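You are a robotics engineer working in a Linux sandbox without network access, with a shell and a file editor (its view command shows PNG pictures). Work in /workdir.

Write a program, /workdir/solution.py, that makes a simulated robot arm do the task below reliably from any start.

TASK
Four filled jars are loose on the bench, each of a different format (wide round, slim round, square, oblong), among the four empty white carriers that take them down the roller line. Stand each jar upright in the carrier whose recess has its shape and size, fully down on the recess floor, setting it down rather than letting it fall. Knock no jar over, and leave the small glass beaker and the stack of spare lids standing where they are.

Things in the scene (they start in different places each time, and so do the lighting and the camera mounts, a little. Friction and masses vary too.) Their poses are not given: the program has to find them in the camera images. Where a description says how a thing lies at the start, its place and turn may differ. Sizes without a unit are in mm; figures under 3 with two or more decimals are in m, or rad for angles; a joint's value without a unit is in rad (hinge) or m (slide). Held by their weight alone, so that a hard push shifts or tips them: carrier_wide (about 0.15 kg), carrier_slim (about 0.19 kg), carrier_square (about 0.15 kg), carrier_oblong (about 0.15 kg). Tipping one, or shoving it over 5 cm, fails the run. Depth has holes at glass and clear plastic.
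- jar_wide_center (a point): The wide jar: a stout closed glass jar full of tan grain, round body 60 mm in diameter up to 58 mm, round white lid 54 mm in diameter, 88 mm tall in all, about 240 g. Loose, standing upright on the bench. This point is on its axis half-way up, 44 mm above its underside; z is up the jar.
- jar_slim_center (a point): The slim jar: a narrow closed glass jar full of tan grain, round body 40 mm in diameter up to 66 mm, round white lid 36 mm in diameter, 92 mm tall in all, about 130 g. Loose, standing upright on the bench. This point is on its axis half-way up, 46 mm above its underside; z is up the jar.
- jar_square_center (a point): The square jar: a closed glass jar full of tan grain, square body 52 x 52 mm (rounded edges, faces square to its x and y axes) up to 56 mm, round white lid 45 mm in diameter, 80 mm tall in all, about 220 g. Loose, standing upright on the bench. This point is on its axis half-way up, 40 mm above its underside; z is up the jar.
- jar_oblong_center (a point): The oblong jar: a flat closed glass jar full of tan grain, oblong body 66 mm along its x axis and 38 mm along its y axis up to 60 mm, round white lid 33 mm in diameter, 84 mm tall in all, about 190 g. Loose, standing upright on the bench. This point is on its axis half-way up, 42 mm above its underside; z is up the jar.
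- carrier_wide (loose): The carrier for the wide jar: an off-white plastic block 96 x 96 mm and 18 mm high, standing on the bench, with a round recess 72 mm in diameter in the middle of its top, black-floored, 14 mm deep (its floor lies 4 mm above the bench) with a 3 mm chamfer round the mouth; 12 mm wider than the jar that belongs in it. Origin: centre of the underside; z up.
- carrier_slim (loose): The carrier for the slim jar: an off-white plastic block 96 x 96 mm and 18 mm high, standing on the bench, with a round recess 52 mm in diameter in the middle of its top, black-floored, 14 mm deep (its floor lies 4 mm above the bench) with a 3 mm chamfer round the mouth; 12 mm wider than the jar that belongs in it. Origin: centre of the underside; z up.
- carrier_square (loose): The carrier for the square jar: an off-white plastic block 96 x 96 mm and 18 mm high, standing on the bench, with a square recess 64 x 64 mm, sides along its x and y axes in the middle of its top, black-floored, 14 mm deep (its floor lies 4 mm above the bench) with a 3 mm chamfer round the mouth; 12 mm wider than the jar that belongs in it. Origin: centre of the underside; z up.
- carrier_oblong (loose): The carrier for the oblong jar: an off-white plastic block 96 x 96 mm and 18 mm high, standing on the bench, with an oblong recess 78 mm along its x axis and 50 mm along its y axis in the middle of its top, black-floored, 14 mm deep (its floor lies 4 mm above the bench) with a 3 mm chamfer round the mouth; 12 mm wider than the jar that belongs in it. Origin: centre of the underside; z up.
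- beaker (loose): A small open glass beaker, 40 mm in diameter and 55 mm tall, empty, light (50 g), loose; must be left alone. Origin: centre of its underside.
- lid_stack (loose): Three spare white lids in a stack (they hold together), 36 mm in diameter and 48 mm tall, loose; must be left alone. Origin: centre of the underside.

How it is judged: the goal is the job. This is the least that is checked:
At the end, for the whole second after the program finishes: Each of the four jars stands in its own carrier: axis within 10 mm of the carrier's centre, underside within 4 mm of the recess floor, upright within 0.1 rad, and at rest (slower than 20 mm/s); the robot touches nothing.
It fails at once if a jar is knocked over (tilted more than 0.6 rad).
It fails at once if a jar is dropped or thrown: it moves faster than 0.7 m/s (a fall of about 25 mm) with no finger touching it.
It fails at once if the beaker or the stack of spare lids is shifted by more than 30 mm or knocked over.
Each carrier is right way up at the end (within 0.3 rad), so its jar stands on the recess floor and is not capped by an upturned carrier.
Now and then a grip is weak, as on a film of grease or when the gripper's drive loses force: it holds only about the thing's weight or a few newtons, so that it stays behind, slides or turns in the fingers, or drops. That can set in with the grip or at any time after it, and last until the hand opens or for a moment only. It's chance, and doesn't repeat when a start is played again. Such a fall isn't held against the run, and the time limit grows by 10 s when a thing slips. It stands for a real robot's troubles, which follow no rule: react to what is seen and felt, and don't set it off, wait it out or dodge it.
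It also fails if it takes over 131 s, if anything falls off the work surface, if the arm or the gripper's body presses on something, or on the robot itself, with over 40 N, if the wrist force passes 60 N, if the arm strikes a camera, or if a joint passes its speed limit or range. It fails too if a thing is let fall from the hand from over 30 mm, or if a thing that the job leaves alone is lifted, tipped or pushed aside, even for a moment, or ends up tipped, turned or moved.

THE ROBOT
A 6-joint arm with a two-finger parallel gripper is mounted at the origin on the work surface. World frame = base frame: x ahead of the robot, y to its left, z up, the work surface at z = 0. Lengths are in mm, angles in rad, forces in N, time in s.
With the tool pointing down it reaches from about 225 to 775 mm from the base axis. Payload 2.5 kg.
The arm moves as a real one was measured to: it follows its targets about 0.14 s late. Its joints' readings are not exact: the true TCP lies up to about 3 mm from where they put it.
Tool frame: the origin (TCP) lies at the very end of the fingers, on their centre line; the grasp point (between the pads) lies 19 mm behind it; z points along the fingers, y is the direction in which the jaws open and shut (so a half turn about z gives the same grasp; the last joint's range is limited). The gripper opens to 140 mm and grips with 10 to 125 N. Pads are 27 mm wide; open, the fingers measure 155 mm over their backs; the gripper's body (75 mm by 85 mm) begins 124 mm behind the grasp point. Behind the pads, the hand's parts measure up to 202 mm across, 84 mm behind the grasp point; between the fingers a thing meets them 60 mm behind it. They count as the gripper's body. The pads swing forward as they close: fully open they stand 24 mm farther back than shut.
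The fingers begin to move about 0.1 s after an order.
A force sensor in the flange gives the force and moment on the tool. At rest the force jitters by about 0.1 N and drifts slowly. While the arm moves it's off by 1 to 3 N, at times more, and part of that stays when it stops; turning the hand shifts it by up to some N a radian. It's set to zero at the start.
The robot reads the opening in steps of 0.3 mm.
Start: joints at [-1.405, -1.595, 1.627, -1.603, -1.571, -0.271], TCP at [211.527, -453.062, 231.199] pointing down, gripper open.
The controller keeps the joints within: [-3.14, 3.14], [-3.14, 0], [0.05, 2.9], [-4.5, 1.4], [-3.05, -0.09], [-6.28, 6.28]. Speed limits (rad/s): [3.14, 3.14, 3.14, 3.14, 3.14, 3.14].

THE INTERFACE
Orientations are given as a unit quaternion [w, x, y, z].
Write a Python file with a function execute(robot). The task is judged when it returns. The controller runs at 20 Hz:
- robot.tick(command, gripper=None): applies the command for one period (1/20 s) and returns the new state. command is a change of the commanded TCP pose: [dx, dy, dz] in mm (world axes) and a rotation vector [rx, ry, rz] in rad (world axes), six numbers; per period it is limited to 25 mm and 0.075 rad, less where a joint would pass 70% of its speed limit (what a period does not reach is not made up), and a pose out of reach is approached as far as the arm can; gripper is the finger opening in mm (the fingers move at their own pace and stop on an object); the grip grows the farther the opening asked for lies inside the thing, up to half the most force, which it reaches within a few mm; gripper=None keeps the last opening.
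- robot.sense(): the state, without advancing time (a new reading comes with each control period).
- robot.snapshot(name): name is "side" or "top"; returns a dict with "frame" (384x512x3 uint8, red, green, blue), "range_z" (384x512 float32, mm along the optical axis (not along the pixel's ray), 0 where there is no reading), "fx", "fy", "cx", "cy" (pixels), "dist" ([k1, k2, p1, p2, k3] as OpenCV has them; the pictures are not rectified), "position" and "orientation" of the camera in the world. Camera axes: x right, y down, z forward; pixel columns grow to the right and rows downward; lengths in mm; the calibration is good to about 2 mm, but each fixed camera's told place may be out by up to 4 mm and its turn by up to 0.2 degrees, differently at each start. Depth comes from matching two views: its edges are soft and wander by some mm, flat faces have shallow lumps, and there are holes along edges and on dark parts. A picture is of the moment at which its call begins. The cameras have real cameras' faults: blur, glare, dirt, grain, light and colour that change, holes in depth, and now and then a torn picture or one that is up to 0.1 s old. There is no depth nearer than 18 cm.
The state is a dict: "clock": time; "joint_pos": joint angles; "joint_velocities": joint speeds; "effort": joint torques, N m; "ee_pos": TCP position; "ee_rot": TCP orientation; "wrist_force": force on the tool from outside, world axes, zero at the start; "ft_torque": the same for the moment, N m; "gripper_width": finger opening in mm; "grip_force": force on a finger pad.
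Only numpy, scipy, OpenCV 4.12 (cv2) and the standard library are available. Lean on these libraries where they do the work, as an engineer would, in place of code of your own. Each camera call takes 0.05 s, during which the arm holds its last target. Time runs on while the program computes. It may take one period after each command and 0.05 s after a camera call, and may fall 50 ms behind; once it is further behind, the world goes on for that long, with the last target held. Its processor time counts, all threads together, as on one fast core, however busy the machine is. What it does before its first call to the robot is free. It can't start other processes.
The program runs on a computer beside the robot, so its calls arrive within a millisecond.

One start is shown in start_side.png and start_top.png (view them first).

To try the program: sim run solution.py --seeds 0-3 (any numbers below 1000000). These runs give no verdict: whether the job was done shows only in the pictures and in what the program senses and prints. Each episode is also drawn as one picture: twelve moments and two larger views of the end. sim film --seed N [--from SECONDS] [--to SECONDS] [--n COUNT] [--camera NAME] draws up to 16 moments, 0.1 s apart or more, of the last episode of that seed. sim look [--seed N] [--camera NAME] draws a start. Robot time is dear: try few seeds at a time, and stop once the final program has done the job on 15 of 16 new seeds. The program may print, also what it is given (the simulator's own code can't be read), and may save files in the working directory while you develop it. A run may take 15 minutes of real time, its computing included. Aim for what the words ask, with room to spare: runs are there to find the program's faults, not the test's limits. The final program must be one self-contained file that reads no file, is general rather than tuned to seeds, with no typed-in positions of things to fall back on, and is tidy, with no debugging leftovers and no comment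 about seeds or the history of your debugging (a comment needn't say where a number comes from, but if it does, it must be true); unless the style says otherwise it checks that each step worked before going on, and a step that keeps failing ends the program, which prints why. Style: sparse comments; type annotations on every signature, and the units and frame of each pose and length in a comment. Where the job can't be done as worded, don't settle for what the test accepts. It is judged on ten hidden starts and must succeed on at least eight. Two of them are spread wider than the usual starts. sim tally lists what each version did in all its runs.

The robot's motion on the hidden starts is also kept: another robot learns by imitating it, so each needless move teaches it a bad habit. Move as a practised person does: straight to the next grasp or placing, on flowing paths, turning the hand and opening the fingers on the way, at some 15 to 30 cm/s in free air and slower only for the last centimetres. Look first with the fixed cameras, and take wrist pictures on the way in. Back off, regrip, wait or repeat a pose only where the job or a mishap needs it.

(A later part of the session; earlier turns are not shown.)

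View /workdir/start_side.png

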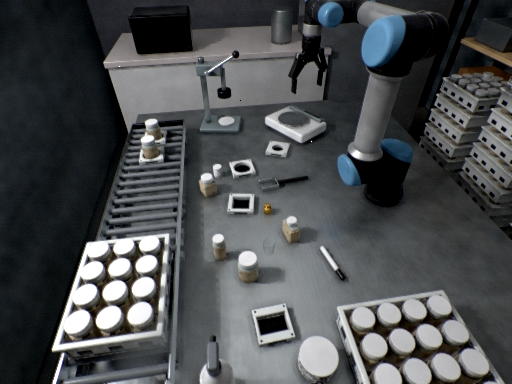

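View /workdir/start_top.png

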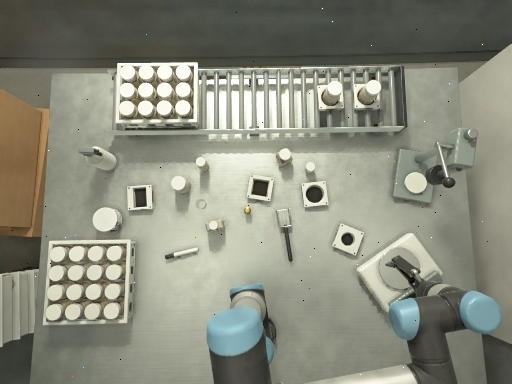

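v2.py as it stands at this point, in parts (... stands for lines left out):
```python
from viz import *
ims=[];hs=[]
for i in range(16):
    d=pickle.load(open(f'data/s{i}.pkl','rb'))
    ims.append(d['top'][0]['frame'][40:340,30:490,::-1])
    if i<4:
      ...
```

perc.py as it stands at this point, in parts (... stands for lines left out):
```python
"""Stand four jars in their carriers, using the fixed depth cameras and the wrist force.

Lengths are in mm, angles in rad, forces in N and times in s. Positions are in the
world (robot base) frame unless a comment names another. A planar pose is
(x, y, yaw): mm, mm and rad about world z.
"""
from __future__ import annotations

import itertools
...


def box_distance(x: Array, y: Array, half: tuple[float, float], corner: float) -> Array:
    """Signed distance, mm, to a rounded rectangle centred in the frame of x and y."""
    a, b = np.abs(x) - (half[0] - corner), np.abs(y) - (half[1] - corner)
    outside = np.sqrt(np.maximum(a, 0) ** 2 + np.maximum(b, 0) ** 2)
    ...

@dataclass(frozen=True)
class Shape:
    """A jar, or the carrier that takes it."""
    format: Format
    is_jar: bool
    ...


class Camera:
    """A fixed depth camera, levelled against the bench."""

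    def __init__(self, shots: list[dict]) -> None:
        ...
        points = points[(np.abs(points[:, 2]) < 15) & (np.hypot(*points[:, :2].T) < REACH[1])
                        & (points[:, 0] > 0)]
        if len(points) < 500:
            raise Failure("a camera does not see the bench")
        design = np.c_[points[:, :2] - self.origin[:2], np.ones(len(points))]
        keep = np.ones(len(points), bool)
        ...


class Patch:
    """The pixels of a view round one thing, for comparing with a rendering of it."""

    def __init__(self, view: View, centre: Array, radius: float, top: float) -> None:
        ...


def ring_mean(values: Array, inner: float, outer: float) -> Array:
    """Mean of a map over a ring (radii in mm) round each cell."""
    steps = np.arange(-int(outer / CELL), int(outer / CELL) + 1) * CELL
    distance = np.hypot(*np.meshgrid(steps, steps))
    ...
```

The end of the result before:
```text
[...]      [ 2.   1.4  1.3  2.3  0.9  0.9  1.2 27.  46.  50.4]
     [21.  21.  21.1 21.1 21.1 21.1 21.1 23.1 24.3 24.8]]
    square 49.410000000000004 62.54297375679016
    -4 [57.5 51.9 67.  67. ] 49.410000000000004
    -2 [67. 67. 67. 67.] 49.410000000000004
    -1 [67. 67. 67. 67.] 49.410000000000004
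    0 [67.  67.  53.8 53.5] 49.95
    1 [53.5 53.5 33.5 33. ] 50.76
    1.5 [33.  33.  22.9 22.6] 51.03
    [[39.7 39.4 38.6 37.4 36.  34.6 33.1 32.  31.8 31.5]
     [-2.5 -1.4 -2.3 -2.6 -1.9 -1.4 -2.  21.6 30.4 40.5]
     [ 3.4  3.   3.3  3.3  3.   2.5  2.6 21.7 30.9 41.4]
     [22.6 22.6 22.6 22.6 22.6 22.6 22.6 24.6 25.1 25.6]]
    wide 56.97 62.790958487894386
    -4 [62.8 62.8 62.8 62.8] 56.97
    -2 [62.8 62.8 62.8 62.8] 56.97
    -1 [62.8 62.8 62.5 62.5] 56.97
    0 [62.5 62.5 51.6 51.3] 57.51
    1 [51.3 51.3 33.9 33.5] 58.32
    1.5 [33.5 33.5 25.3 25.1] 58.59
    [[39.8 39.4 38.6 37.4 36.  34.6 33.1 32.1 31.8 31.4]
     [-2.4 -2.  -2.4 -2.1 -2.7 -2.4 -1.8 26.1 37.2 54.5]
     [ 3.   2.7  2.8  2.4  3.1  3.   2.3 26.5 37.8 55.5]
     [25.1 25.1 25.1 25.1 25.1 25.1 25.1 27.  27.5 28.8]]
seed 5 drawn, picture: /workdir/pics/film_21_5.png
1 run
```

```bash
cd /workdir; cat > t3.py <<'E'
import pickle, perc, dataclasses
from perc import *
np.set_printoptions(precision=2,suppress=True,linewidth=150)
J=[Shape(f,True) for f in FORMATS];C=[Shape(f,False) for f in FORMATS]
D=[]
for i in range(16):
    d=pickle.load(open(f'data/s{i}.pkl','rb'))
    views=[View(Camera(d[n]),d[n]) for n in('top','side')]; H=height_map(views,150)
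    P=identify(views,jar_candidates(H),J)+identify(views,carrier_candidates(H),C)
    D.append((views,P))
v=D[0][0][0]; m=(v.xy[...,1]>450)&(v.xy[...,1]<700)&(v.xy[...,0]>500)&(v.xy[...,0]<720); print('bottle',v.z[m].max())
def ev(S):
    cs=[];res=[]
    for views,P in D:
        r=[[fit_pose([Patch(v,p[:2],s.radius,s.height)],s,p) for v in views] for s,p in zip(S,P)]
        cs.append([[a[1] for a in x] for x in r])
        a=np.array([x[0][0] for x in r]);b=np.array([x[1][0] for x in r]); dd=b-a
        A=np.zeros((16,3));A[::2,0]=1;A[1::2,1]=1;A[::2,2]=-a[:,1];A[1::2,2]=a[:,0]
        e=dd[:,:2].ravel()-A@np.linalg.lstsq(A,dd[:,:2].ravel(),rcond=None)[0]
        res.append(np.c_[e.reshape(8,2),dd[:,2]*57])
    res=np.array(res); return np.mean(cs,0).T, res.mean(0)[:,1], res.std(0).T
for s in(1.0,1.6,2.5):
    perc.SOFT=s; print(s,*ev(J+C),sep='\n')
perc.SOFT=1.6
for c in (2,10):
    print(c,ev([Shape(dataclasses.replace(f,corner=c) if f.period else f,True) for f in FORMATS]+C)[0])
# mean residual maps in the carrier frame
ims=[]
for k in range(8):
    acc=np.zeros((2,50,50))
    for views,P in D:
        s=(J+C)[k]; v=views[0]; p=fit_pose([Patch(v,P[k][:2],s.radius,s.height)],s,P[k])[0]
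        x,y=to_local(v.xy,p); m=(abs(x)<62)&(abs(y)<62)&(v.z<(100 if k<4 else 30)); ij=((x[m]/2.5+25).astype(int),(y[m]/2.5+25).astype(int))
        np.add.at(acc[0],ij,v.z[m]);np.add.at(acc[1],ij,1)
    ims.append(cv2.applyColorMap(np.clip(acc[0]/np.maximum(acc[1],1)*(2.6 if k<4 else 12),0,255).astype(np.uint8),cv2.COLORMAP_TURBO))
cv2.imwrite('pics/avg.png',cv2.resize(np.vstack([np.hstack(ims[:4]),np.hstack(ims[4:])]),None,fx=6,fy=6,interpolation=0))
E
OMP_NUM_THREADS=1 python3 t3.py
```

View /workdir/pics/avg.png

```text
bottle 193.81076
1.0
[[0.2  0.19 0.2  0.19 0.16 0.16 0.16 0.17]
 [0.19 0.21 0.2  0.2  0.19 0.21 0.2  0.19]]
[-0.7   0.16  0.23  0.18 -0.25  0.18  0.53 -0.33]
[[0.71 0.77 0.79 0.88 0.77 0.87 0.77 0.8 ]
 [1.2  1.47 1.38 1.09 0.75 0.95 1.26 0.86]
 [0.   0.   3.86 1.72 1.11 0.99 1.28 1.55]]
1.6
[[0.17 0.15 0.18 0.18 0.17 0.16 0.17 0.18]
 [0.17 0.17 0.19 0.19 0.2  0.22 0.21 0.2 ]]
[-0.7  -0.01  0.14  0.12 -0.19  0.24  0.6  -0.19]
[[0.7  0.76 0.75 0.84 0.72 0.79 0.74 0.75]
 [1.26 1.54 1.43 1.08 0.76 0.88 1.16 0.84]
 [0.   0.   3.4  1.84 0.87 0.92 1.29 1.35]]
2.5
[[0.19 0.18 0.21 0.22 0.19 0.19 0.2  0.2 ]
 [0.18 0.18 0.2  0.2  0.21 0.23 0.23 0.21]]
[-0.75 -0.07  0.1   0.08 -0.12  0.24  0.63 -0.11]
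[[0.7  0.74 0.72 0.83 0.66 0.86 0.73 0.73]
 [1.35 1.54 1.47 1.1  0.78 0.85 1.07 0.81]
 [0.   0.   3.56 1.69 0.82 0.88 1.24 1.17]]
2 [[0.17 0.15 0.2  0.19 0.17 0.16 0.17 0.18]
 [0.17 0.17 0.19 0.2  0.2  0.22 0.21 0.2 ]]
10 [[0.17 0.15 0.18 0.18 0.17 0.16 0.17 0.18]
 [0.17 0.17 0.19 0.19 0.2  0.22 0.21 0.2 ]]
```

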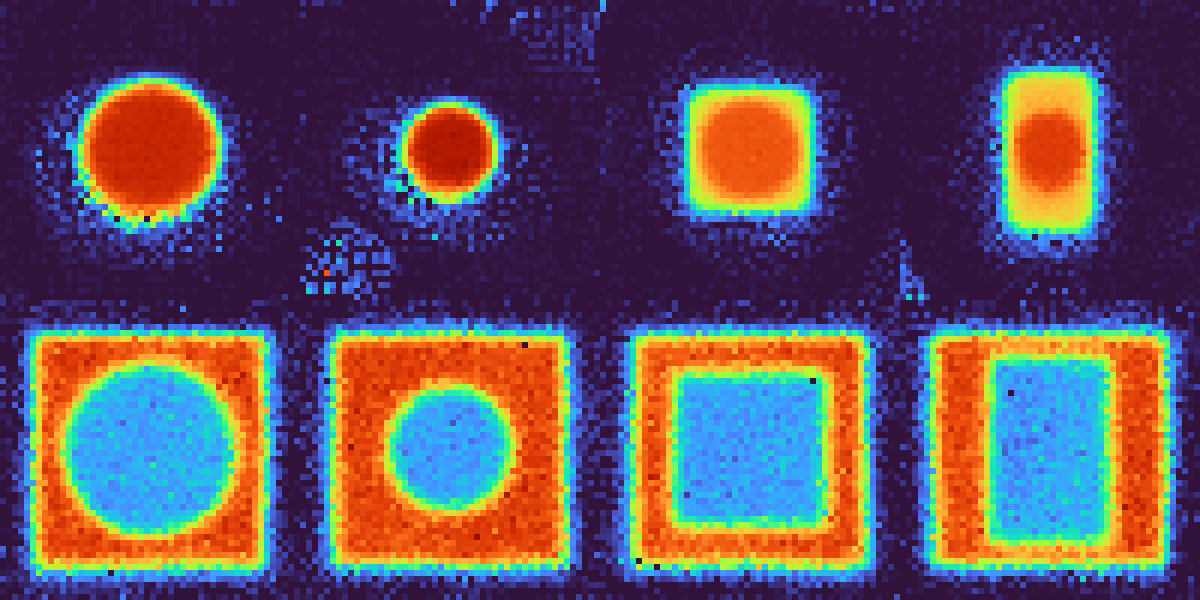

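```bash
cd /workdir; cat > solution.py <<'E'
"""Stand four jars in their carriers, using the fixed depth cameras and the wrist force.

Lengths are in mm, angles in rad, forces in N and times in s. Positions are in the
world (robot base) frame unless a comment names another. A pose is (x, y, z, yaw):
mm in the world frame and rad about world z. A thing's pose is that of the centre of
its underside; the hand's is that of the TCP, pointing down, with its x axis at yaw.
"""
from __future__ import annotations

import itertools
from collections import deque
from dataclasses import dataclass, replace
from typing import Any

import cv2
import numpy as np
from scipy import ndimage, optimize
from scipy.spatial.transform import Rotation

Array = np.ndarray
cv2.setNumThreads(1)

PERIOD = 0.05  # s
REACH = (225.0, 775.0)  # mm from the base axis
CARRIER_HALF, CARRIER_TOP, RECESS_FLOOR, RECESS_PLAY = 48.0, 18.0, 4.0, 6.0  # mm
BEAKER_TOP = 55.0  # mm
GRIP_HEIGHT = 26.0  # mm, TCP above the underside of the jar it grips
HOVER, CARRY = 32.0, 46.0  # mm, a jar's underside above the bench: over its carrier, on the way
FREE_SPEED, CARRY_SPEED, SEAT_SPEED, CREEP_SPEED = 290.0, 210.0, 50.0, 10.0  # mm/s
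FIRM_GRIP, LIGHT_GRIP, TOUCH, BUMP = 40.0, 14.0, 6.0, 22.0  # N
PAD_STIFFNESS = 22.0  # N per mm of opening
ATTEMPTS = 5

CELL, MAP_HALF = 3.0, 900.0  # mm; the height map is centred on the base
MAP_AXIS = np.arange(-MAP_HALF, MAP_HALF + CELL, CELL)
MAP_XY = np.stack(np.meshgrid(MAP_AXIS, MAP_AXIS, indexing="ij"), -1)
IN_REACH = np.abs(np.linalg.norm(MAP_XY, axis=-1) - np.mean(REACH)) < np.ptp(REACH) / 2 + 10


class Failure(Exception):
    """The job cannot go on."""


class Mishap(Exception):
    """A transfer went wrong; the jar is no longer hanging from the hand."""


# ---------------------------------------------------------------- geometry

def rotation(quaternion: Array) -> Rotation:
    return Rotation.from_quat(np.roll(quaternion, -1))


def wrap(angle: float, period: float) -> float:
    return (angle + period / 2) % period - period / 2


def at_height(pose: Array, z: float) -> Array:
    return np.array([pose[0], pose[1], z, pose[3]])


def apart(a: Array, b: Array) -> float:
    """Level distance, mm."""
    return float(np.hypot(a[0] - b[0], a[1] - b[1]))


def to_local(points: Array, pose: Array) -> tuple[Array, Array]:
    """x and y (mm) of world points in the frame of a pose; the two broadcast."""
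    pose = pose.astype(np.float32)
    dx, dy = points[..., 0] - pose[..., 0], points[..., 1] - pose[..., 1]
    c, s = np.cos(pose[..., 3]), np.sin(pose[..., 3])
    return c * dx + s * dy, c * dy - s * dx


def box_distance(x: Array, y: Array, half: tuple[Any, Any], corner: float = 0.0) -> Array:
    """Signed distance, mm, to a rounded rectangle centred in the frame of x and y."""
    a, b = np.abs(x) - (half[0] - corner), np.abs(y) - (half[1] - corner)
    outside = np.sqrt(np.maximum(a, 0) ** 2 + np.maximum(b, 0) ** 2)
    return outside + np.minimum(np.maximum(a, b), 0) - corner


def hand_outline(opening: float) -> tuple[Array, Array, Array]:
    """Heights above the TCP and the hand's half sizes there along tool x and y, all mm."""
    knuckle = max(opening / 2 + 33, 66)
    return (np.array([0, 35, 75, 100, 140, 270, 300]),
            np.array([14, 15, 18, 21, 45, 50, 130]),
            np.array([opening / 2 + 8, opening / 2 + 16, opening / 2 + 32, knuckle, knuckle + 1, knuckle + 2, 130]))


@dataclass(frozen=True)
class Format:
    name: str
    half: tuple[float, float]  # mm, half sizes of the body along the jar's x and y
    corner: float  # mm, corner radius of the body
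    shoulder: float  # mm above the jar's underside, where the body ends
    lid: float  # mm, radius
    height: float  # mm
    period: float  # rad of yaw after which it looks the same; 0 if round


FORMATS = (
    Format("wide", (30, 30), 30, 58, 27, 88, 0.0),
    Format("slim", (20, 20), 20, 66, 18, 92, 0.0),
    Format("square", (26, 26), 6, 56, 22.5, 80, np.pi / 2),
    Format("oblong", (33, 19), 6, 60, 16.5, 84, np.pi),
)


@dataclass(frozen=True)
class Shape:
    """A jar, or the carrier that takes it."""
    format: Format
    is_jar: bool

    @property
    def height(self) -> float:
        return self.format.height if self.is_jar else CARRIER_TOP

    @property
    def half(self) -> tuple[float, float]:
        return self.format.half if self.is_jar else (CARRIER_HALF, CARRIER_HALF)

    @property
    def corner(self) -> float:
        return self.format.corner if self.is_jar else 0.0

    @property
    def radius(self) -> float:
        return float(np.hypot(self.half[0] - self.corner, self.half[1] - self.corner)) + self.corner

    @property
    def period(self) -> float:
        return self.format.period if self.is_jar else max(self.format.period, np.pi / 2)

    def gap(self, points: Array, pose: Array) -> Array:
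        """Level distance, mm, from world points to the footprint."""
        return box_distance(*to_local(points, pose), self.half, self.corner)

    def section(self, x: Array, y: Array, z: Array) -> Array:
        """Level signed distance, mm, to the surface; x, y and z in the thing's own frame."""
        f = self.format
        outline = box_distance(x, y, self.half, self.corner)
        if self.is_jar:
            neck = np.clip((z - f.shoulder) / 8, 0, 1)
            return outline + neck * (np.sqrt(x * x + y * y) - f.lid - outline)
        half = (f.half[0] + RECESS_PLAY, f.half[1] + RECESS_PLAY)
        recess = box_distance(x, y, half, 0.0 if f.period else half[0])
        chamfer = np.maximum(z - (CARRIER_TOP - 3), 0)
        return np.maximum(outline, np.where(z > RECESS_FLOOR, chamfer - recess, -99))

    def top_points(self, pose: Array) -> Array:
        """World points (mm) spread over the thing's upper side."""
        x, y = (g.ravel() for g in np.meshgrid(*(np.linspace(-h, h, 11) for h in self.half)))
        z = np.full(x.shape, self.height, float)
        if self.is_jar:
            z[np.hypot(x, y) > self.format.lid + 2] = self.format.shoulder + 8
        local = np.c_[x, y, z][box_distance(x, y, self.half, self.corner) < 2]
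        return Rotation.from_euler("z", pose[3]).apply(local) + pose[:3]


JARS = [Shape(f, True) for f in FORMATS]
CARRIERS = [Shape(f, False) for f in FORMATS]


# ---------------------------------------------------------------- seeing

def mean_depth(shots: list[dict]) -> Array:
    """Mean depth, mm; NaN where most of the pictures have a hole."""
    stack = np.array([shot["range_z"] for shot in shots])
    count = (stack > 0).sum(0, dtype=np.float32)
    return np.where(2 * count >= len(shots), stack.sum(0) / np.maximum(count, 1), np.nan)


class Camera:
    """A fixed depth camera, levelled against the bench."""

    def __init__(self, shots: list[dict]) -> None:
        shot = shots[0]
        rows, cols = shot["range_z"].shape
        matrix = np.array([[shot["fx"], 0, shot["cx"]], [0, shot["fy"], shot["cy"]], [0, 0, 1]])
        pixels = np.dstack(np.meshgrid(np.arange(cols), np.arange(rows))).astype(np.float32)
        flat = cv2.undistortPoints(pixels.reshape(-1, 1, 2), matrix, np.asarray(shot["dist"]))
        rays = np.dstack([flat.reshape(rows, cols, 2), np.ones((rows, cols))])
        self.focal = float(shot["fx"])
        self.origin = np.array(shot["position"], float)  # mm, world
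        self.rays = rays @ rotation(shot["orientation"]).as_matrix().T  # world, per mm of depth
        points = (self.origin + self.rays * mean_depth(shots)[..., None])[::3, ::3].reshape(-1, 3)
        points = points[(np.abs(points[:, 2]) < 15) & (np.hypot(*points[:, :2].T) < REACH[1])]
        if len(points) < 500:
            raise Failure("a camera does not see the bench")
        design = np.c_[points[:, :2] - self.origin[:2], np.ones(len(points))]
        keep = np.ones(len(points), bool)
        for band in (8, 5, 4, 4):
            plane = np.linalg.lstsq(design[keep], points[keep, 2], rcond=None)[0]
            keep = np.abs(design @ plane - points[:, 2]) < band
        self.correct(Rotation.from_rotvec([-plane[1], plane[0], 0]), self.origin - [0, 0, plane[2]])

    def correct(self, turn: Rotation, origin: Array) -> None:
        """Turn the camera about world axes and put it at origin (mm, world)."""
        self.rays, self.origin = self.rays @ turn.as_matrix().T, origin
        # A pixel's ray passes through foot + slope * z at height z (mm, world).
        self.slope = (self.rays[..., :2] / np.minimum(self.rays[..., 2:], -0.05)).astype(np.float32)
        self.foot = (origin[:2] - self.slope * origin[2]).astype(np.float32)


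class View:
    """What one camera sees at one time: a world point (mm) for each pixel."""

    def __init__(self, camera: Camera, shots: list[dict]) -> None:
        self.camera = camera
        self.z = (camera.origin[2] + camera.rays[..., 2] * mean_depth(shots)).astype(np.float32)
        self.xy = camera.foot + camera.slope * self.z[..., None]


class Patch:
    """The pixels of a view round one thing, for comparing with a rendering of it."""

    def __init__(self, view: View, pose: Array, radius: float, height: float, ground: float = 0.0,
                 hand: tuple[Array, float] | None = None) -> None:
        # radius and height (mm) bound the thing; all below ground (mm, world z) is backdrop;
        # hand is the hand's pose and opening (mm), if it is near
        camera, centre, top = view.camera, pose[:2], pose[2] + height
        sight = (centre - camera.origin[:2]) / (pose[2] + height / 2 - camera.origin[2])
        miss = np.abs(camera.slope[::4, ::4] - sight.astype(np.float32))
        row, col = 4 * np.array(np.unravel_index((miss[..., 0] + miss[..., 1]).argmin(), miss.shape[:2]))
        window = np.s_[max(row - 45, 0):row + 45, max(col - 45, 0):col + 45]
        foot, slope, z, xy = camera.foot[window], camera.slope[window], view.z[window], view.xy[window]
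        nearest = np.clip(((centre - foot) * slope).sum(-1) / ((slope ** 2).sum(-1) + 1e-9), 0, top)
        crosses = np.linalg.norm(foot + slope * nearest[..., None] - centre, axis=-1) < radius + 10
        foreign = (np.linalg.norm(xy - centre, axis=-1) > radius + 8) & (z > 8) | (z > top + 10)
        keep = crosses & np.isfinite(z) & ~ndimage.binary_dilation(foreign & (z > np.maximum(nearest, ground)))
        if hand is not None:
            keep[keep] = ~behind_fingers(foot[keep], slope[keep], z[keep], *hand)
        edge = np.hypot(*np.gradient(cv2.blur(np.nan_to_num(z), (3, 3))))
        self.foot, self.slope, self.z = foot[keep], slope[keep], z[keep]
        self.backdrop = np.where(foreign | (z < ground) & (ground > 0), z, 0)[keep]
        self.noise = np.hypot(2.0, 0.3 * edge[keep])  # mm
        self.pixel = float(np.linalg.norm(camera.origin - pose[:3]) / camera.focal)  # mm

    def render(self, shape: Shape, pose: Array) -> Array:
        """World height (mm) at which each pixel's ray would meet the shape, with soft edges."""
        edges = (np.linspace(shape.height, 0, 12) if shape.is_jar
                 else np.append(np.linspace(shape.height, RECESS_FLOOR, 5), 0))[:, None]
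        levels = ((edges[:-1] + edges[1:]) / 2).astype(np.float32)
        x, y = to_local(self.foot + self.slope * (levels[..., None] + np.float32(pose[2])), pose)
        cover = 0.5 - 0.5 * np.tanh(shape.section(x, y, levels) * (1.6 / self.pixel))
        cover = np.maximum.accumulate(cover, axis=0)
        rise = np.maximum(edges + pose[2] - self.backdrop, 0)
        return self.backdrop + (cover * (rise[:-1] - rise[1:])).sum(0) + cover[-1] * rise[-1]


def behind_fingers(foot: Array, slope: Array, z: Array, hand: Array, opening: float) -> Array:
    """Which rays meet a finger before they end at world height z (mm)."""
    rise = np.arange(-4, 110, 4)[:, None]
    heights, half_x, half_y = hand_outline(opening)
    x, y = to_local(foot + slope * (hand[2] + rise[..., None]), hand)
    inside = ((np.abs(x) < np.interp(rise, heights, half_x) + 5) & (np.abs(y) > opening / 2 - 3)
              & (np.abs(y) < np.interp(rise, heights, half_y) + 5))
    return (inside & (hand[2] + rise > z - 4)).any(0)


@dataclass
class Fit:
    pose: Array
    cost: float
    support: int  # pixels that lie on the fitted shape

    @property
    def good(self) -> bool:
        return self.cost < 0.6 and self.support >= 25


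def misfit(patches: list[Patch], shape: Shape, pose: Array) -> Array:
    return np.concatenate([(p.render(shape, pose) - p.z) / p.noise for p in patches])


def cost(errors: Array) -> float:
    return float(np.log1p((errors / 2) ** 2).mean()) if errors.size else 9.0


def fit_pose(patches: list[Patch], shape: Shape, guesses: list[Array],
             free_z: bool = False, free_yaw: bool = True) -> Fit:
    """Refine the best of the guessed poses until the shape explains the patches."""
    guess = min(guesses, key=lambda pose: cost(misfit(patches, shape, pose)))
    if sum(len(p.z) for p in patches) < 25:
        return Fit(guess, 9.0, 0)
    axes = np.diag([1, 1, 1, 1 / 40])[[True, True, free_z, free_yaw and shape.period > 0]]
    start = np.full(len(axes), 10.0)  # sizes the trust region and the difference steps
    result = optimize.least_squares(lambda v: misfit(patches, shape, guess + (v - start) @ axes), start,
                                    loss="cauchy", f_scale=2, diff_step=0.02, ftol=1e-3, xtol=3e-3, max_nfev=12)
    pose = guess + (result.x - start) @ axes
    raised = np.concatenate([p.render(shape, pose) - p.backdrop for p in patches]) > 10
    agrees = np.abs(result.fun) < 3
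    support = int((raised & agrees).sum())
    return Fit(pose, cost(result.fun), support if 2 * support > raised.sum() else 0)


def all_yaws(shape: Shape, pose: Array) -> list[Array]:
    return [pose + [0, 0, 0, yaw] for yaw in np.arange(0, max(shape.period, 0.1), np.pi / 12)]


def to_cells(xy: Array) -> tuple[Array, Array]:
    index = np.clip(np.rint((xy + MAP_HALF) / CELL).astype(int), 0, len(MAP_AXIS) - 1)
    return index[..., 0], index[..., 1]


def height_map(views: list[View]) -> Array:
    """World height (mm) of the highest point below the raised hand in each cell; -99 if unseen."""
    heights = np.full(IN_REACH.shape, -99, np.float32)
    for view in views:
        keep = (view.z > -20) & (view.z < 150)
        np.maximum.at(heights, to_cells(view.xy[keep]), view.z[keep])
    return np.where(heights < -50, cv2.dilate(heights, np.ones((3, 3))), heights)


def ring_mean(values: Array, inner: float, outer: float) -> Array:
    """Mean of a map over a ring (radii in mm) round each cell."""
    steps = np.arange(-int(outer / CELL), int(outer / CELL) + 1) * CELL
    distance = np.hypot(*np.meshgrid(steps, steps))
    kernel = ((distance >= inner) & (distance <= outer)).astype(np.float32)
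    return cv2.filter2D(values.astype(np.float32), -1, kernel / kernel.sum())


def jar_candidates(heights: Array) -> list[Array]:
    """Poses of lid-sized patches at lid height that stand on their own."""
    labels, _ = ndimage.label(ring_mean((heights > 71) & (heights < 116), 0, 9) > 0.6)
    alone = ring_mean(heights < 40, 42, 60) > 0.55
    found = []
    for index, box in enumerate(ndimage.find_objects(labels), 1):
        cells = MAP_XY[box][labels[box] == index]
        at = to_cells(cells.mean(0))
        if 300 < len(cells) * CELL ** 2 < 4500 and IN_REACH[at] and alone[at]:
            found.append(np.array([*cells.mean(0), 0, 0]))
    return found


def carrier_candidates(heights: Array) -> list[Array]:
    """Poses of low rims round a hollow."""
    rim = (heights > 11) & (heights < 26)
    score = ring_mean(rim, 38, 48) - ring_mean(heights > 11, 0, 22) - 0.7 * ring_mean(rim, 62, 72)
    score, found, spacing = np.where(IN_REACH, score, 0), [], int(55 / CELL)
    while len(found) < 6 and score.max() > 0.3:
        row, col = np.unravel_index(score.argmax(), score.shape)
        found.append(np.array([*MAP_XY[row, col], 0, 0]))
        score[row - spacing:row + spacing + 1, col - spacing:col + spacing + 1] = 0
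    return found


def identify(views: list[View], places: list[Array], shapes: list[Shape]) -> list[Array]:
    """Match the shapes to candidate poses and return each shape's fitted pose."""
    kind = "jars" if shapes[0].is_jar else "carriers"
    if len(places) < len(shapes):
        raise Failure(f"only {len(places)} of the {len(shapes)} {kind} can be seen")
    radius, height = max(s.radius for s in shapes), max(s.height for s in shapes)
    fits = []
    for place in places:
        patches = [Patch(view, place, radius, height) for view in views]
        fits.append([fit_pose(patches, s, all_yaws(s, place)) for s in shapes])
    _, order = optimize.linear_sum_assignment([[row[i].cost + (not row[i].good) for row in fits]
                                               for i in range(len(shapes))])
    chosen = [fits[place][index] for index, place in enumerate(order)]
    if not all(fit.good for fit in chosen):
        raise Failure(f"the {kind} seen do not match their shapes")
    return [fit.pose for fit in chosen]


def align_cameras(views: list[View], shapes: list[Shape], poses: list[Array]) -> None:
    """Shift and turn the cameras so that they agree on the mean of what they saw."""
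    fits = [[fit_pose([Patch(view, pose, shape.radius, shape.height)], shape, [pose]) for view in views]
            for shape, pose in zip(shapes, poses)]
    seen = np.array([[fit.pose[:3] for fit in row] for row in fits if all(fit.good for fit in row)])
    if len(seen) < 3:
        return
    mean = seen.mean(1)
    for view, own in zip(views, seen.swapaxes(0, 1)):
        turn = Rotation.align_vectors(mean - mean.mean(0), own - own.mean(0))[0]
        view.camera.correct(turn, turn.apply(view.camera.origin - own.mean(0)) + mean.mean(0))


def find_clutter(views: list[View], shapes: list[Shape], poses: list[Array], hand: Array) -> Array:
    """World points (mm) on all that stands on the bench but the robot and the given things."""
    clouds = []
    for view in views:
        camera, z = view.camera, np.nan_to_num(view.z)
        overhead = np.hypot(*camera.slope[z.shape[0] // 2, z.shape[1] // 2]) < 0.5
        raised = (cv2.medianBlur(z, 3) > 11) & (z > 11)
        xy = view.xy[raised]
        along = np.clip(xy @ hand[:2] / (hand[:2] @ hand[:2]), 0, 1)
        robot = (np.linalg.norm(xy - along[:, None] * hand[:2], axis=1) < 280) & (z[raised] > hand[2] - 25)
        known = np.zeros(z.shape, bool)
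        known[raised] = (robot | (np.linalg.norm(xy, axis=1) < REACH[0] - 10)
                         | np.any([s.gap(xy, p) < 6 for s, p in zip(shapes, poses)], axis=0))
        keep = raised & ~ndimage.binary_dilation(known, np.ones((5, 5)))
        if overhead:  # glass shows only as a hole in the depth
            glass = ndimage.binary_opening(ndimage.binary_closing(np.isnan(view.z), np.ones((3, 3))), np.ones((3, 3)))
            glass &= ~ndimage.binary_dilation(z > 150, np.ones((9, 9)))
            spots = (camera.foot + camera.slope * (BEAKER_TOP / 2))[glass]
            spots = spots[np.all([s.gap(spots, p) > 6 for s, p in zip(shapes, poses)], axis=0)]
            clouds.append(np.c_[spots, np.full(len(spots), BEAKER_TOP)])
        else:  # an oblique view smears edges far over the bench
            keep &= (cv2.morphologyEx(z, cv2.MORPH_GRADIENT, np.ones((3, 3))) < 22) & (z > 25)
        clouds.append(np.c_[view.xy[keep], z[keep]])
    points = np.vstack(clouds)
    points = points[np.hypot(*points[:, :2].T) < REACH[1] + 130]
    points = points[np.argsort(-points[:, 2])]
    _, highest = np.unique(np.rint(points[:, 0] / 6) * 1000 + np.rint(points[:, 1] / 6), return_index=True)
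    return points[highest]


# ---------------------------------------------------------------- planning

@dataclass
class Job:
    jar: Shape
    carrier: Shape
    jar_pose: Array
    carrier_pose: Array

    @property
    def seat(self) -> Array:
        """The jar's pose once it is in place."""
        return at_height(self.carrier_pose, RECESS_FLOOR)

    @property
    def seated(self) -> bool:
        return apart(self.jar_pose, self.seat) < 9 and abs(self.jar_pose[2] - RECESS_FLOOR) < 5


@dataclass(frozen=True)
class Grip:
    jar: Shape
    turn: float  # rad, the hand's yaw less the jar's
    width: float  # mm
    hang: float = GRIP_HEIGHT  # mm, TCP above the jar's underside

    def jar_pose(self, hand: Array) -> Array:
        return hand - [0, 0, self.hang, self.turn]


@dataclass
class Plan:
    grip: Grip
    grasp: Array  # hand pose
    hover: Array  # hand pose over the carrier
    opening: float  # mm, on the way down to the jar
    cost: float  # mm of travel or its equivalent


def hand_room(obstacles: Array, hand: Array, opening: float) -> float:
    """Level distance (mm) from the hand, at that pose or anywhere above it, to the nearest obstacle."""
    rise = obstacles[:, 2] + 5 - hand[2]
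    near = (rise > 0) & (np.abs(obstacles[:, :2] - hand[:2]).max(1) < 170)
    heights, half_x, half_y = hand_outline(opening)
    half = (np.interp(rise[near], heights, half_x), np.interp(rise[near], heights, half_y))
    return float(box_distance(*to_local(obstacles[near], hand), half).min(initial=99))


def safe_heights(obstacles: Array, poses: Array, margins: Array, opening: float, grip: Grip | None) -> Array:
    """Lowest world z (mm) of the TCP at each pose that clears the obstacles by its level margin (mm)."""
    offsets = obstacles[:, :2] - poses[:, None, :2].astype(np.float32)
    reach = np.where(obstacles[:, 2] > 250, 200, opening / 2 + 55) ** 2
    which, near = np.nonzero(offsets[..., 0] ** 2 + offsets[..., 1] ** 2 < reach)
    points, poses, margins = obstacles[near], poses[which], margins[which]
    x, y = to_local(points, poses)
    heights, half_x, half_y = hand_outline(opening)
    underside = np.maximum(np.interp(np.abs(x) - margins, half_x, heights, right=999),
                           np.interp(np.abs(y) - margins, half_y, heights, right=999))
    needed = points[:, 2] + 12 - underside
    if grip is not None:
        below = grip.jar.gap(points, grip.jar_pose(poses)) < margins
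        needed[below] = points[below, 2] + 22 + grip.hang
    lowest = np.zeros(len(offsets))
    np.maximum.at(lowest, which, needed)
    return lowest


def plan_route(obstacles: Array, start: Array, goal: Array, opening: float, grip: Grip | None = None,
               bows: tuple[float, ...] = (0, 50, -50, 110, -110)) -> tuple[Array, float]:
    """Hand poses of a rounded up-over-down path, and its cost (mm). Bows are mm to the left.

    With a jar in the hand the path stays low, and bends round things if that costs less.
    """
    length = max(apart(start, goal), 1.0)
    u = (1 - np.cos(np.linspace(0, np.pi, 45)))[:, None] / 2
    s = u[:, 0] * length
    line = start + u * (goal - start)
    line[:, 3] = start[3] + (3 * u[:, 0] ** 2 - 2 * u[:, 0] ** 3) * (goal[3] - start[3])
    left = np.array([start[1] - goal[1], goal[0] - start[0], 0, 0]) / length
    margins = np.minimum(6 + 0.25 * np.minimum(s, length - s), 15)
    x, y = to_local(obstacles, np.array([*start[:3], np.arctan2(-left[0], left[1])]))
    obstacles = obstacles[(np.abs(x - length / 2) < length / 2 + 200) & (np.abs(y) < 240)]

    # Height profiles: a sloping line between two corners, each rounded tightly or widely.
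    low = CARRY + grip.hang if grip else 0.0
    steps = np.r_[0:130:10, 150:330:30]
    first, last, size = (g.ravel()[:, None] for g in np.meshgrid(
        max(start[2], low) + steps, max(goal[2] + 10, low) + steps, (30.0, 70.0)))
    span = np.minimum(30 + size, length / 2)
    profiles = (first + (last - first) * u.T
                - np.clip(first - start[2] - 4, 0, size) * np.maximum(1 - np.sqrt(s / span), 0) ** 2
                - np.minimum(last - goal[2], size) * np.maximum(1 - np.sqrt((length - s) / span), 0) ** 2)
    ends = profiles[:, 0] - start[2] + profiles[:, -1] - goal[2]
    risk = np.maximum(profiles[:, 1:] - low, 0) @ np.diff(s) / 120 if grip else 0.0
    costs = ends + np.hypot(np.diff(profiles), np.diff(s)).sum(1) + risk

    options = []
    for a, b in itertools.product(bows, repeat=2):
        poses = line + left * 4 * u * (1 - u) * (a * (1 - u) + b * u)
        detour = np.linalg.norm(np.diff(poses[:, :2], axis=0), axis=1).sum() - length
        radii = np.hypot(poses[:, 0], poses[:, 1])
        outside = max(min(REACH[0] + 50, radii[0], radii[-1]) - radii.min(),
                      radii.max() - max(REACH[1] - 25, radii[0], radii[-1]), 0)
        options.append((2 * detour + 0.1 * (abs(a) + abs(b)) + 50 * outside, poses))
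    best, best_cost = None, np.inf
    for extra, poses in sorted(options, key=lambda option: option[0]):
        if extra + costs.min() >= best_cost:
            break
        clear = (profiles >= safe_heights(obstacles, poses, margins, opening, grip)).all(1)
        total = np.where(clear, costs + extra, np.inf)
        if total.min() < best_cost:
            poses[:, 2] = profiles[total.argmin()]
            best, best_cost = poses, float(total.min())
    if best is None:
        raise Failure("there is no clear path for the hand")
    return np.vstack([np.linspace(start, best[0], 8)[:-1], best, np.linspace(best[-1], goal, 8)[1:]]), best_cost


def timed(path: Array, top_speed: float) -> Array:
    """One hand pose per control period along a path, with limited speed (mm/s) and acceleration."""
    weights = np.array([1, 1, 1, 40])  # mm per rad for the yaw
    path = path[np.r_[True, np.linalg.norm(np.diff(path, axis=0) * weights, axis=1) > 1e-3]]
    if len(path) < 2:
        return path
    lengths = np.linalg.norm(np.diff(path, axis=0) * weights, axis=1)
    s = np.r_[0, np.cumsum(lengths)]
    tangent = np.gradient(path, s, axis=0)
    bend = np.linalg.norm(np.gradient(tangent[:, :3], s, axis=0), axis=1)
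    limits = np.minimum(np.sqrt(1200 / (bend + 1e-6)), 1.1 / (np.abs(tangent[:, 3]) + 1e-6))
    fine = np.linspace(0, s[-1], int(s[-1]) + 3)
    squared = np.minimum(np.interp(fine, s, np.minimum(limits, top_speed)), 60 + 4 * (s[-1] - fine)) ** 2
    squared[[0, -1]] = 0
    ramp = 2 * 750 * fine
    squared = np.minimum(ramp + np.minimum.accumulate(squared - ramp),
                         np.minimum.accumulate((squared + ramp)[::-1])[::-1] - ramp)
    speed = np.sqrt(np.maximum(squared, 0))
    times = np.r_[0, np.cumsum(2 * np.diff(fine) / (speed[1:] + speed[:-1]))]
    along = np.interp(np.linspace(0, times[-1], int(times[-1] / PERIOD) + 2)[1:], times, fine)
    return np.column_stack([np.interp(along, s, column) for column in path.T])


class Bench:
    """Where everything stands, and how each jar is best moved."""

    def __init__(self, jobs: list[Job], clutter: Array, viewpoint: Array) -> None:
        self.jobs, self.clutter = jobs, clutter
        self.viewpoint = viewpoint  # mm, world: the camera that watches the held jar

    def obstacles(self, moving: Job | None = None, placed: tuple[Job, ...] = (), own_carrier: bool = True) -> Array:
        """World points (mm) on all but the moving jar, with the placed jars taken to be in their carriers."""
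        points = [self.clutter]
        for job in self.jobs:
            if job is not moving:
                points.append(job.jar.top_points(job.seat if any(job is p for p in placed) else job.jar_pose))
            if job is not moving or own_carrier:
                points.append(job.carrier.top_points(job.carrier_pose))
        return np.vstack(points).astype(np.float32)

    def plan(self, job: Job, obstacles: Array, yaw: float, turn_weight: float = 40.0) -> Plan:
        """The grip and placing with the most room and least turning, from the hand's present yaw (rad)."""
        form = job.jar.format
        round_yaws = np.arange(0, np.pi, np.pi / 12)
        turns = (0.0, np.pi / 2) if form.period else round_yaws + yaw - job.jar_pose[3]
        sight = np.arctan2(*(self.viewpoint[:2] - job.seat[:2])[::-1])
        placings: dict[tuple[float, float], float] = {}
        plans = []
        for turn in turns:
            grip = Grip(job.jar, turn, 2 * form.half[int(turn == 0)])
            grasp = job.jar_pose + [0, 0, GRIP_HEIGHT, turn]
            grasp[3] = yaw + wrap(grasp[3] - yaw, np.pi)
            room = hand_room(obstacles, grasp, grip.width)
            taking = 2 * max(30 - room, 0) ** 2 + turn_weight * abs(grasp[3] - yaw) + grip.width
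            for goal in job.seat[3] + turn + np.arange(0, np.pi, form.period) if form.period else round_yaws + yaw:
                hover = np.array([*job.seat[:2], HOVER + GRIP_HEIGHT, grasp[3] + wrap(goal - grasp[3], np.pi)])
                if (goal, grip.width) not in placings:
                    space = hand_room(obstacles, at_height(hover, RECESS_FLOOR + GRIP_HEIGHT), grip.width)
                    placings[goal, grip.width] = 2 * max(24 - space, 0) ** 2 + 50 * np.sin(goal - sight) ** 2
                total = taking + placings[goal, grip.width] + 60 * abs(hover[3] - grasp[3])
                plans.append(Plan(grip, grasp, hover, grip.width + float(np.clip(room, 13, 24)), total))
        return min(plans, key=lambda plan: plan.cost)

    def best_order(self, hand: Array) -> list[Job]:
        """The order with the least travel and crowding, starting from a hand pose."""
        count, costs = len(self.jobs), {}
        for index, job in enumerate(self.jobs):
            others = [i for i in range(count) if i != index]
            for done in (c for size in range(count) for c in itertools.combinations(others, size)):
                obstacles = self.obstacles(job, tuple(self.jobs[i] for i in done), own_carrier=False)
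                plan = self.plan(job, obstacles, hand[3], turn_weight=0.0)
                _, travel = plan_route(obstacles, plan.grasp, plan.hover, plan.grip.width, plan.grip, (0, 80, -80))
                costs[index, frozenset(done)] = plan.cost + travel

        def total(order: tuple[int, ...]) -> float:
            origins = [hand] + [self.jobs[i].seat for i in order]
            return sum(costs[i, frozenset(order[:n])] + apart(origins[n], self.jobs[i].jar_pose)
                       for n, i in enumerate(order))

        return [self.jobs[i] for i in min(itertools.permutations(range(count)), key=total)]


# ---------------------------------------------------------------- moving

class Arm:
    """The robot, commanded in absolute hand poses."""

    def __init__(self, robot: Any) -> None:
        self.robot = robot
        self.state = robot.sense()
        axis = rotation(self.state["ee_rot"]).apply([1, 0, 0])
        self.target = np.array([*self.state["ee_pos"], np.arctan2(axis[1], axis[0])])  # commanded pose
        self.forces = deque([np.asarray(self.state["wrist_force"])], maxlen=8)

    @property
    def pose(self) -> Array:
        """The measured hand pose."""
        axis = rotation(self.state["ee_rot"]).apply([1, 0, 0])
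        yaw = self.target[3] + wrap(np.arctan2(axis[1], axis[0]) - self.target[3], 2 * np.pi)
        return np.array([*self.state["ee_pos"], yaw])

    @property
    def width(self) -> float:
        return float(self.state["gripper_width"])

    @property
    def firm(self) -> bool:
        return self.state["grip_force"] > FIRM_GRIP

    def step(self, target: Array | None = None, opening: float | None = None) -> None:
        change = np.zeros(4) if target is None else target - self.target
        change /= max(np.linalg.norm(change[:3]) / 20, abs(change[3]) / 0.07, 1)
        self.state = self.robot.tick([*change[:3], 0.0, 0.0, change[3]], gripper=opening)
        self.target = self.target + change
        self.forces.append(np.asarray(self.state["wrist_force"]))

    def glide(self, target: Array, opening: float | None = None) -> None:
        """One step through free air."""
        usual = np.median(self.forces, axis=0)
        self.step(target, opening)
        if np.linalg.norm(self.forces[-1] - usual) > BUMP:
            self.step(self.pose)
            raise Failure("the hand ran into something")

    def move(self, path: Array, opening: float | None = None, open_above: float = 0.0) -> None:
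        """Follow hand poses; the fingers go to the opening (mm) once the TCP is above open_above (mm)."""
        for pose in timed(path, FREE_SPEED):
            self.glide(pose, opening if pose[2] > open_above else None)

    def move_straight(self, goal: Array) -> None:
        self.move(np.linspace(self.target, goal, 8))

    def settle(self, tolerance: float) -> None:
        """Let the arm come within a distance (mm) of its target."""
        for _ in range(10):
            if np.linalg.norm(self.pose[:3] - self.target[:3]) < tolerance:
                return
            self.step()
        self.target = self.pose  # a limit cut the command short

    def close(self, opening: float) -> None:
        """Order an opening (mm) and wait for the fingers to stop."""
        for tick in range(16):
            before = self.width
            self.step(opening=opening)
            if tick >= 3 and abs(self.width - before) < 0.6:
                return

    def open(self, opening: float) -> None:
        for _ in range(16):
            self.step(opening=opening)
            if self.width > opening - 4 and self.state["grip_force"] < 1:
                return
        raise Failure("the fingers do not open")

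    def lower(self, goal: Array, creep_from: float, speed: float) -> bool:
        """Go down towards a hand pose until the load touches; creep below a world z (mm).

        The grip is eased, so that the jar gives way in the fingers if it lands early.
        """
        opening = self.width + (self.state["grip_force"] - LIGHT_GRIP) / PAD_STIFFNESS
        start, pace = self.target, 0.0
        unloaded = np.median(list(self.forces)[-3:], axis=0)[2]
        for tick in range(1, 200):
            if self.pose[2] < goal[2] + 0.5:
                break
            pace = min(pace + 20, speed, CREEP_SPEED + 7 * max(self.target[2] - creep_from, 0))
            pose = start + (goal - start) * min(tick / 4, 1)
            self.step(at_height(pose, max(self.target[2] - pace * PERIOD, goal[2])), opening)
            if self.forces[-1][2] - unloaded > TOUCH:
                self.step(at_height(self.target, self.pose[2] + 0.3))
                return True
        return False


class Worker:
    """Looks, plans and moves the jars one by one."""

    def __init__(self, robot: Any) -> None:
        self.robot = robot
        self.arm = Arm(robot)
        self.home = self.arm.target.copy()  # hand pose that leaves the bench in view
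        self.bias = np.zeros(2)  # mm, world: where the cameras last saw a held jar, less the TCP
        shots = {name: [robot.snapshot(name) for _ in range(4)] for name in ("top", "side")}
        self.cameras = {name: Camera(shots[name]) for name in shots}
        views = [View(self.cameras[name], shots[name]) for name in shots]
        heights = height_map(views)
        jars = identify(views, jar_candidates(heights), JARS)
        carriers = identify(views, carrier_candidates(heights), CARRIERS)
        align_cameras(views, JARS + CARRIERS, jars + carriers)
        views = [View(self.cameras[name], shots[name]) for name in shots]
        jars, carriers = identify(views, jars, JARS), identify(views, carriers, CARRIERS)
        clutter = find_clutter(views, JARS + CARRIERS, jars + carriers, self.home)
        jobs = [Job(*parts) for parts in zip(JARS, CARRIERS, jars, carriers)]
        self.bench = Bench(jobs, clutter, self.cameras["side"].origin)

    def run(self) -> None:
        pending = self.bench.best_order(self.arm.target)
        for _ in range(3):
            for job in pending:
                self.transfer(job)
            self.withdraw(130)
            pending = self.misplaced()
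            if not pending:
                return
        raise Failure("jars keep ending up outside their recesses")

    def look(self, *names: str) -> list[View]:
        return [View(self.cameras[name], [self.robot.snapshot(name) for _ in range(2)]) for name in names]

    def transfer(self, job: Job) -> None:
        for _ in range(ATTEMPTS):
            try:
                plan = self.fetch(job)
                self.seat(job, plan, self.carry(job, plan))
                return
            except Mishap as mishap:
                print(f"{job.jar.format.name} jar: {mishap}")
                self.recover(job)
                if job.seated:
                    return
        raise Failure(f"the {job.jar.format.name} jar was not placed in {ATTEMPTS} attempts")

    def fetch(self, job: Job) -> Plan:
        arm = self.arm
        around = apart(arm.target, job.jar_pose) < 12 and arm.target[2] < job.jar_pose[2] + job.jar.height
        plan = self.bench.plan(job, self.bench.obstacles(job), arm.target[3], 2000.0 if around else 40.0)
        self.unwind(plan)
        if around and abs(plan.grasp[3] - arm.target[3]) < 0.25 and arm.width > plan.grip.width + 8:
            arm.move_straight(plan.grasp)
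        else:
            path, _ = plan_route(self.bench.obstacles(), arm.target, plan.grasp, max(plan.opening, arm.width))
            arm.move(path, plan.opening, open_above=100.0)
            if abs(arm.width - plan.opening) > 5:
                raise Failure("the fingers did not reach their opening")
        arm.close(2 * job.jar.format.lid - 12)  # narrower than the lid, to catch a sliding jar by it
        if abs(arm.width - plan.grip.width + 1.5) > 5:
            raise Mishap("the fingers did not close on its body")
        if not arm.firm:
            raise Mishap("the grip is weak")
        return plan

    def unwind(self, plan: Plan) -> None:
        """Take the same grip half a turn back if the last joint would come near its limit."""
        here = self.arm.pose
        for pose in (plan.grasp, plan.hover):
            swing = np.arctan2(pose[1], pose[0]) - np.arctan2(here[1], here[0])
            joint = self.arm.state["joint_pos"][5] + swing - (pose[3] - here[3])
            if abs(joint) > 5.6:
                plan.grasp[3] += np.sign(joint) * np.pi
                plan.hover[3] += np.sign(joint) * np.pi
                return

    def carry(self, job: Job, plan: Plan) -> Grip:
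        """Bring the jar over its carrier, stopping to deal with a slip."""
        arm, grip = self.arm, plan.grip
        obstacles, everything = self.bench.obstacles(job, own_carrier=False), self.bench.obstacles(job)
        for _ in range(ATTEMPTS):
            goal = at_height(plan.hover, HOVER + grip.hang) - [*self.bias, 0, 0]
            path, _ = plan_route(obstacles, arm.target, goal, grip.width, grip)
            held, slipped = arm.width, False
            for pose in timed(path, CARRY_SPEED):
                arm.glide(pose)
                self.check_holding(job)
                slipped |= not arm.firm or abs(arm.width - held) > 2
                if slipped and apart(pose, goal) > 5 and (arm.firm or self.can_stand(everything, grip, pose)):
                    break
            else:
                return grip
            arm.settle(3.0)
            fit = self.see_held(grip) if arm.firm else None
            if fit is not None and fit.good and arm.firm and fit.pose[2] > 5:
                grip = replace(grip, hang=arm.pose[2] - fit.pose[2])
            elif self.can_stand(everything, grip, arm.target):
                self.set_down(job, grip)
                raise Mishap("it slipped and was set down")
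            elif arm.firm:
                grip = replace(grip, hang=min(grip.hang + 15, job.jar.height))
        raise Failure(f"the {job.jar.format.name} jar keeps slipping")

    def check_holding(self, job: Job) -> None:
        if self.arm.width < 2 * job.jar.format.lid - 8:
            job.jar_pose = at_height(self.arm.pose, 0)
            raise Mishap("it left the fingers")

    def can_stand(self, obstacles: Array, grip: Grip, hand: Array) -> bool:
        """Whether the jar could be put on the bench straight below a hand pose."""
        return (grip.jar.gap(obstacles, grip.jar_pose(hand)).min() > 3
                and hand_room(obstacles, at_height(hand, GRIP_HEIGHT), grip.width) > 8)

    def set_down(self, job: Job, grip: Grip) -> None:
        arm, form = self.arm, job.jar.format
        if arm.target[2] > form.height + 5:
            arm.move_straight(at_height(arm.target, form.height + 5))
        job.jar_pose = at_height(grip.jar_pose(arm.target), 0)
        while arm.target[2] > GRIP_HEIGHT + 1 and arm.width > 2 * form.lid - 8:
            # Fingers that have closed on the lid would land on the shoulder.
            by_lid = arm.width + arm.state["grip_force"] / PAD_STIFFNESS < grip.width - 2
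            if by_lid:
                arm.lower(at_height(arm.target, form.shoulder + 2), form.shoulder + 14, SEAT_SPEED)
                return
            stop = form.shoulder - 2 if arm.target[2] > form.shoulder else GRIP_HEIGHT
            if arm.lower(at_height(arm.target, stop), stop, SEAT_SPEED):
                return

    def see_held(self, grip: Grip) -> Fit:
        """Find the jar between the fingers in the side view."""
        view, = self.look("side")
        self.arm.state = self.robot.sense()
        expected = grip.jar_pose(self.arm.pose) + [*self.bias, 0, 0]
        hand = self.arm.pose + [*self.bias, 0, 0]
        patch = Patch(view, expected, grip.jar.radius, grip.jar.height, CARRIER_TOP + 6, (hand, grip.width))
        guesses = [at_height(expected, z) for z in np.arange(expected[2], min(expected[2] - 1, -3), -8)[:8]]
        fit = fit_pose([patch], grip.jar, guesses, free_z=True, free_yaw=False)
        return fit if apart(fit.pose, expected) < 14 else replace(fit, support=0)

    def seat(self, job: Job, plan: Plan, grip: Grip) -> None:
        """Centre the jar over the recess by sight, then lower it until it is felt to land."""
        arm = self.arm
        for _ in range(3):
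            goal, sure = arm.target.copy(), False
            if arm.firm:
                arm.step()
                fit = self.see_held(grip)
                self.check_holding(job)
                if fit.good:
                    offset = fit.pose - arm.pose
                    goal[:2], sure = job.seat[:2] - offset[:2], True
                    if abs(offset[2] + grip.hang) > 3:
                        grip = replace(grip, hang=-offset[2])
                    elif grip.hang == GRIP_HEIGHT:
                        self.bias = (self.bias + offset[:2]) / 2
            landing = RECESS_FLOOR + grip.hang
            goal[2] = max(landing - 7, CARRIER_TOP + 5)
            touched = arm.lower(goal, landing + 2.5, SEAT_SPEED if grip.hang < 45 else 15.0)
            job.jar_pose = np.array([*job.seat[:3], grip.jar_pose(arm.target)[3]])
            early = arm.pose[2] - landing
            if not touched:
                raise Mishap("it was not felt to land")
            if early < 6:
                arm.open(plan.grip.width + 14)
                return
            if not sure and self.rests_on_floor(job, grip):
                raise Mishap("it slid into the recess")
            print(f"{job.jar.format.name} jar: it landed on the rim")
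            arm.close(2 * job.jar.format.lid - 12)
            arm.move_straight(at_height(arm.target, HOVER + grip.hang))
            arm.settle(1.5)
            self.update_carrier(job, self.look("side"))
        raise Failure(f"the {job.jar.format.name} jar does not go into its recess")

    def rests_on_floor(self, job: Job, grip: Grip) -> bool:
        fit = self.see_held(grip)
        return fit.good and replace(job, jar_pose=fit.pose).seated

    def update_carrier(self, job: Job, views: list[View]) -> None:
        patches = [Patch(view, job.carrier_pose, job.carrier.radius, CARRIER_TOP) for view in views]
        fit = fit_pose(patches, job.carrier, [job.carrier_pose])
        if fit.good and apart(fit.pose, job.carrier_pose) > 2:
            job.carrier_pose = fit.pose

    def withdraw(self, height: float) -> None:
        """Raise the open hand to a world z (mm)."""
        if self.arm.target[2] < height:
            self.arm.move_straight(at_height(self.arm.target, height))

    def recover(self, job: Job) -> None:
        """Let go and find the jar again, clearing the cameras' view only as far as needed."""
        arm = self.arm
        widest = 2 * job.jar.format.half[int(arm.width < 2 * job.jar.format.half[1] + 8)]
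        room = hand_room(self.bench.obstacles(job), arm.target, widest)
        arm.open(max(widest + float(np.clip(room, 13, 24)), arm.width + 6))
        arm.settle(3.0)
        if self.find_jar(job, self.look("side"), [job.jar_pose], 0.45):
            return
        self.withdraw(175)
        for tolerance in (0.5, 0.9):
            arm.settle(5.0)
            views = self.look("top", "side")
            others = [other.jar_pose for other in self.bench.jobs if other is not job]
            places = [place + [0, 0, 0, job.jar_pose[3]] for place in jar_candidates(height_map(views))
                      if all(apart(place, other) > 25 for other in others)]
            if self.find_jar(job, views, places, tolerance):
                for other in self.bench.jobs:
                    self.update_carrier(other, views)
                return
            if apart(arm.target, self.home) > 1:
                goal = np.array([*self.home[:3], arm.target[3]])
                arm.move(plan_route(self.bench.obstacles(job), arm.target, goal, arm.width)[0])
        raise Failure(f"the {job.jar.format.name} jar is nowhere to be seen standing")

    def find_jar(self, job: Job, views: list[View], places: list[Array], tolerance: float) -> bool:
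        """Update the jar's pose if it stands at one of the given poses, on the bench or on a carrier."""
        fits = []
        for place in places:
            on_carrier = any(o.carrier.gap(place, o.carrier_pose) < job.jar.radius for o in self.bench.jobs)
            levels = (0, RECESS_FLOOR, CARRIER_TOP) if on_carrier else (0,)
            patches = [Patch(view, at_height(place, levels[-1]), job.jar.radius + 4, job.jar.height,
                             (CARRIER_TOP + 6) * on_carrier, (self.arm.pose, self.arm.width)) for view in views]
            guesses = [pose for z in levels for pose in all_yaws(job.jar, at_height(place, z))]
            fits.append(fit_pose(patches, job.jar, guesses, free_z=on_carrier))
        fits = [fit for fit in fits if fit.cost < tolerance and fit.support >= 25]
        if fits:
            job.jar_pose = min(fits, key=lambda fit: fit.cost).pose
            job.jar_pose[2] = max(job.jar_pose[2], 0)
        return bool(fits)

    def misplaced(self) -> list[Job]:
        """The jobs whose jar is seen not to stand in its recess; a hidden jar keeps its felt landing."""
        views, wrong = self.look("top", "side"), []
        for job in self.bench.jobs:
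            in_view = sum(len(Patch(view, job.seat, job.jar.radius, job.jar.height).z) for view in views) > 200
            if not in_view or self.find_jar(job, views, [job.seat], 0.6) and job.seated:
                continue
            self.update_carrier(job, views)
            self.recover(job)
            if not job.seated:
                print(f"{job.jar.format.name} jar: it is not in its recess")
                wrong.append(job)
        return wrong


def execute(robot: Any) -> None:
    try:
        Worker(robot).run()
        print("All four jars stand in their carriers.")
    except Failure as failure:
        print(f"Stopped: {failure}.")
E
sed -i 's/^@dataclass\nclass Job//' solution.py
cat > t4.py <<'E'
import pickle,time,sys
from solution import *
np.set_printoptions(precision=1,suppress=True,linewidth=150)
class Fake:
    def __init__(s,d): s.d=d; s.k=0
    def sense(s): return s.d['state']
    def snapshot(s,n): s.k+=1; return s.d[n][s.k%4]
ims=[]
for i in range(16):
    d=pickle.load(open(f'data/s{i}.pkl','rb')); t=time.process_time()
    w=Worker(Fake(d)); t1=time.process_time(); b=w.bench; order=b.best_order(w.home); t2=time.process_time()
    im=np.full((300,600,3),255,np.uint8); px=lambda p:(int(300-p[1]/2),int(400-p[0]/2))
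    for p in b.obstacles(): cv2.circle(im,px(p),1,cv2.applyColorMap(np.uint8([[min(p[2]*2.4,255)]]),cv2.COLORMAP_TURBO)[0,0].tolist(),-1)
    h=w.home; out=[];T=0
    for job in order:
        ob=b.obstacles(job); pl=b.plan(job,ob,h[3]); t3=time.process_time()
        p1,_=plan_route(b.obstacles(),h,pl.grasp,pl.opening); t4=time.process_time()
        p2,_=plan_route(b.obstacles(job,own_carrier=False),pl.grasp,pl.hover,pl.grip.width,pl.grip); t5=time.process_time()
        h=at_height(pl.hover,30); job.jar_pose=job.seat; T+=len(timed(p1,290))+len(timed(p2,210))
        out.append('%s w%d room %d/%d z%d/%d (%d,%dms)'%(job.jar.format.name,pl.grip.width,hand_room(ob,pl.grasp,pl.grip.width),hand_room(ob,h,pl.grip.width),p1[:,2].max(),p2[:,2].max()-26,(t4-t3)*1e3,(t5-t4)*1e3))
        cv2.polylines(im,[np.array([px(p) for p in p1])],0,(180,180,180));cv2.polylines(im,[np.array([px(p) for p in p2])],0,(0,0,0))
        for q in(pl.grasp,pl.hover):
            e=np.array([-np.sin(q[3]),np.cos(q[3])])*(pl.grip.width/2+20); cv2.line(im,px(q[:2]-e),px(q[:2]+e),(255,0,255),2)
    print(i,'%.2f %.2f T%.1f'%(t1-t,t2-t1,T/20),' | '.join(out)); ims.append(im)
cv2.imwrite('pics/plan.png',np.vstack([np.hstack(ims[i*3:i*3+3]) for i in range(5)]))
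E
OMP_NUM_THREADS=1 python3 t4.py
```

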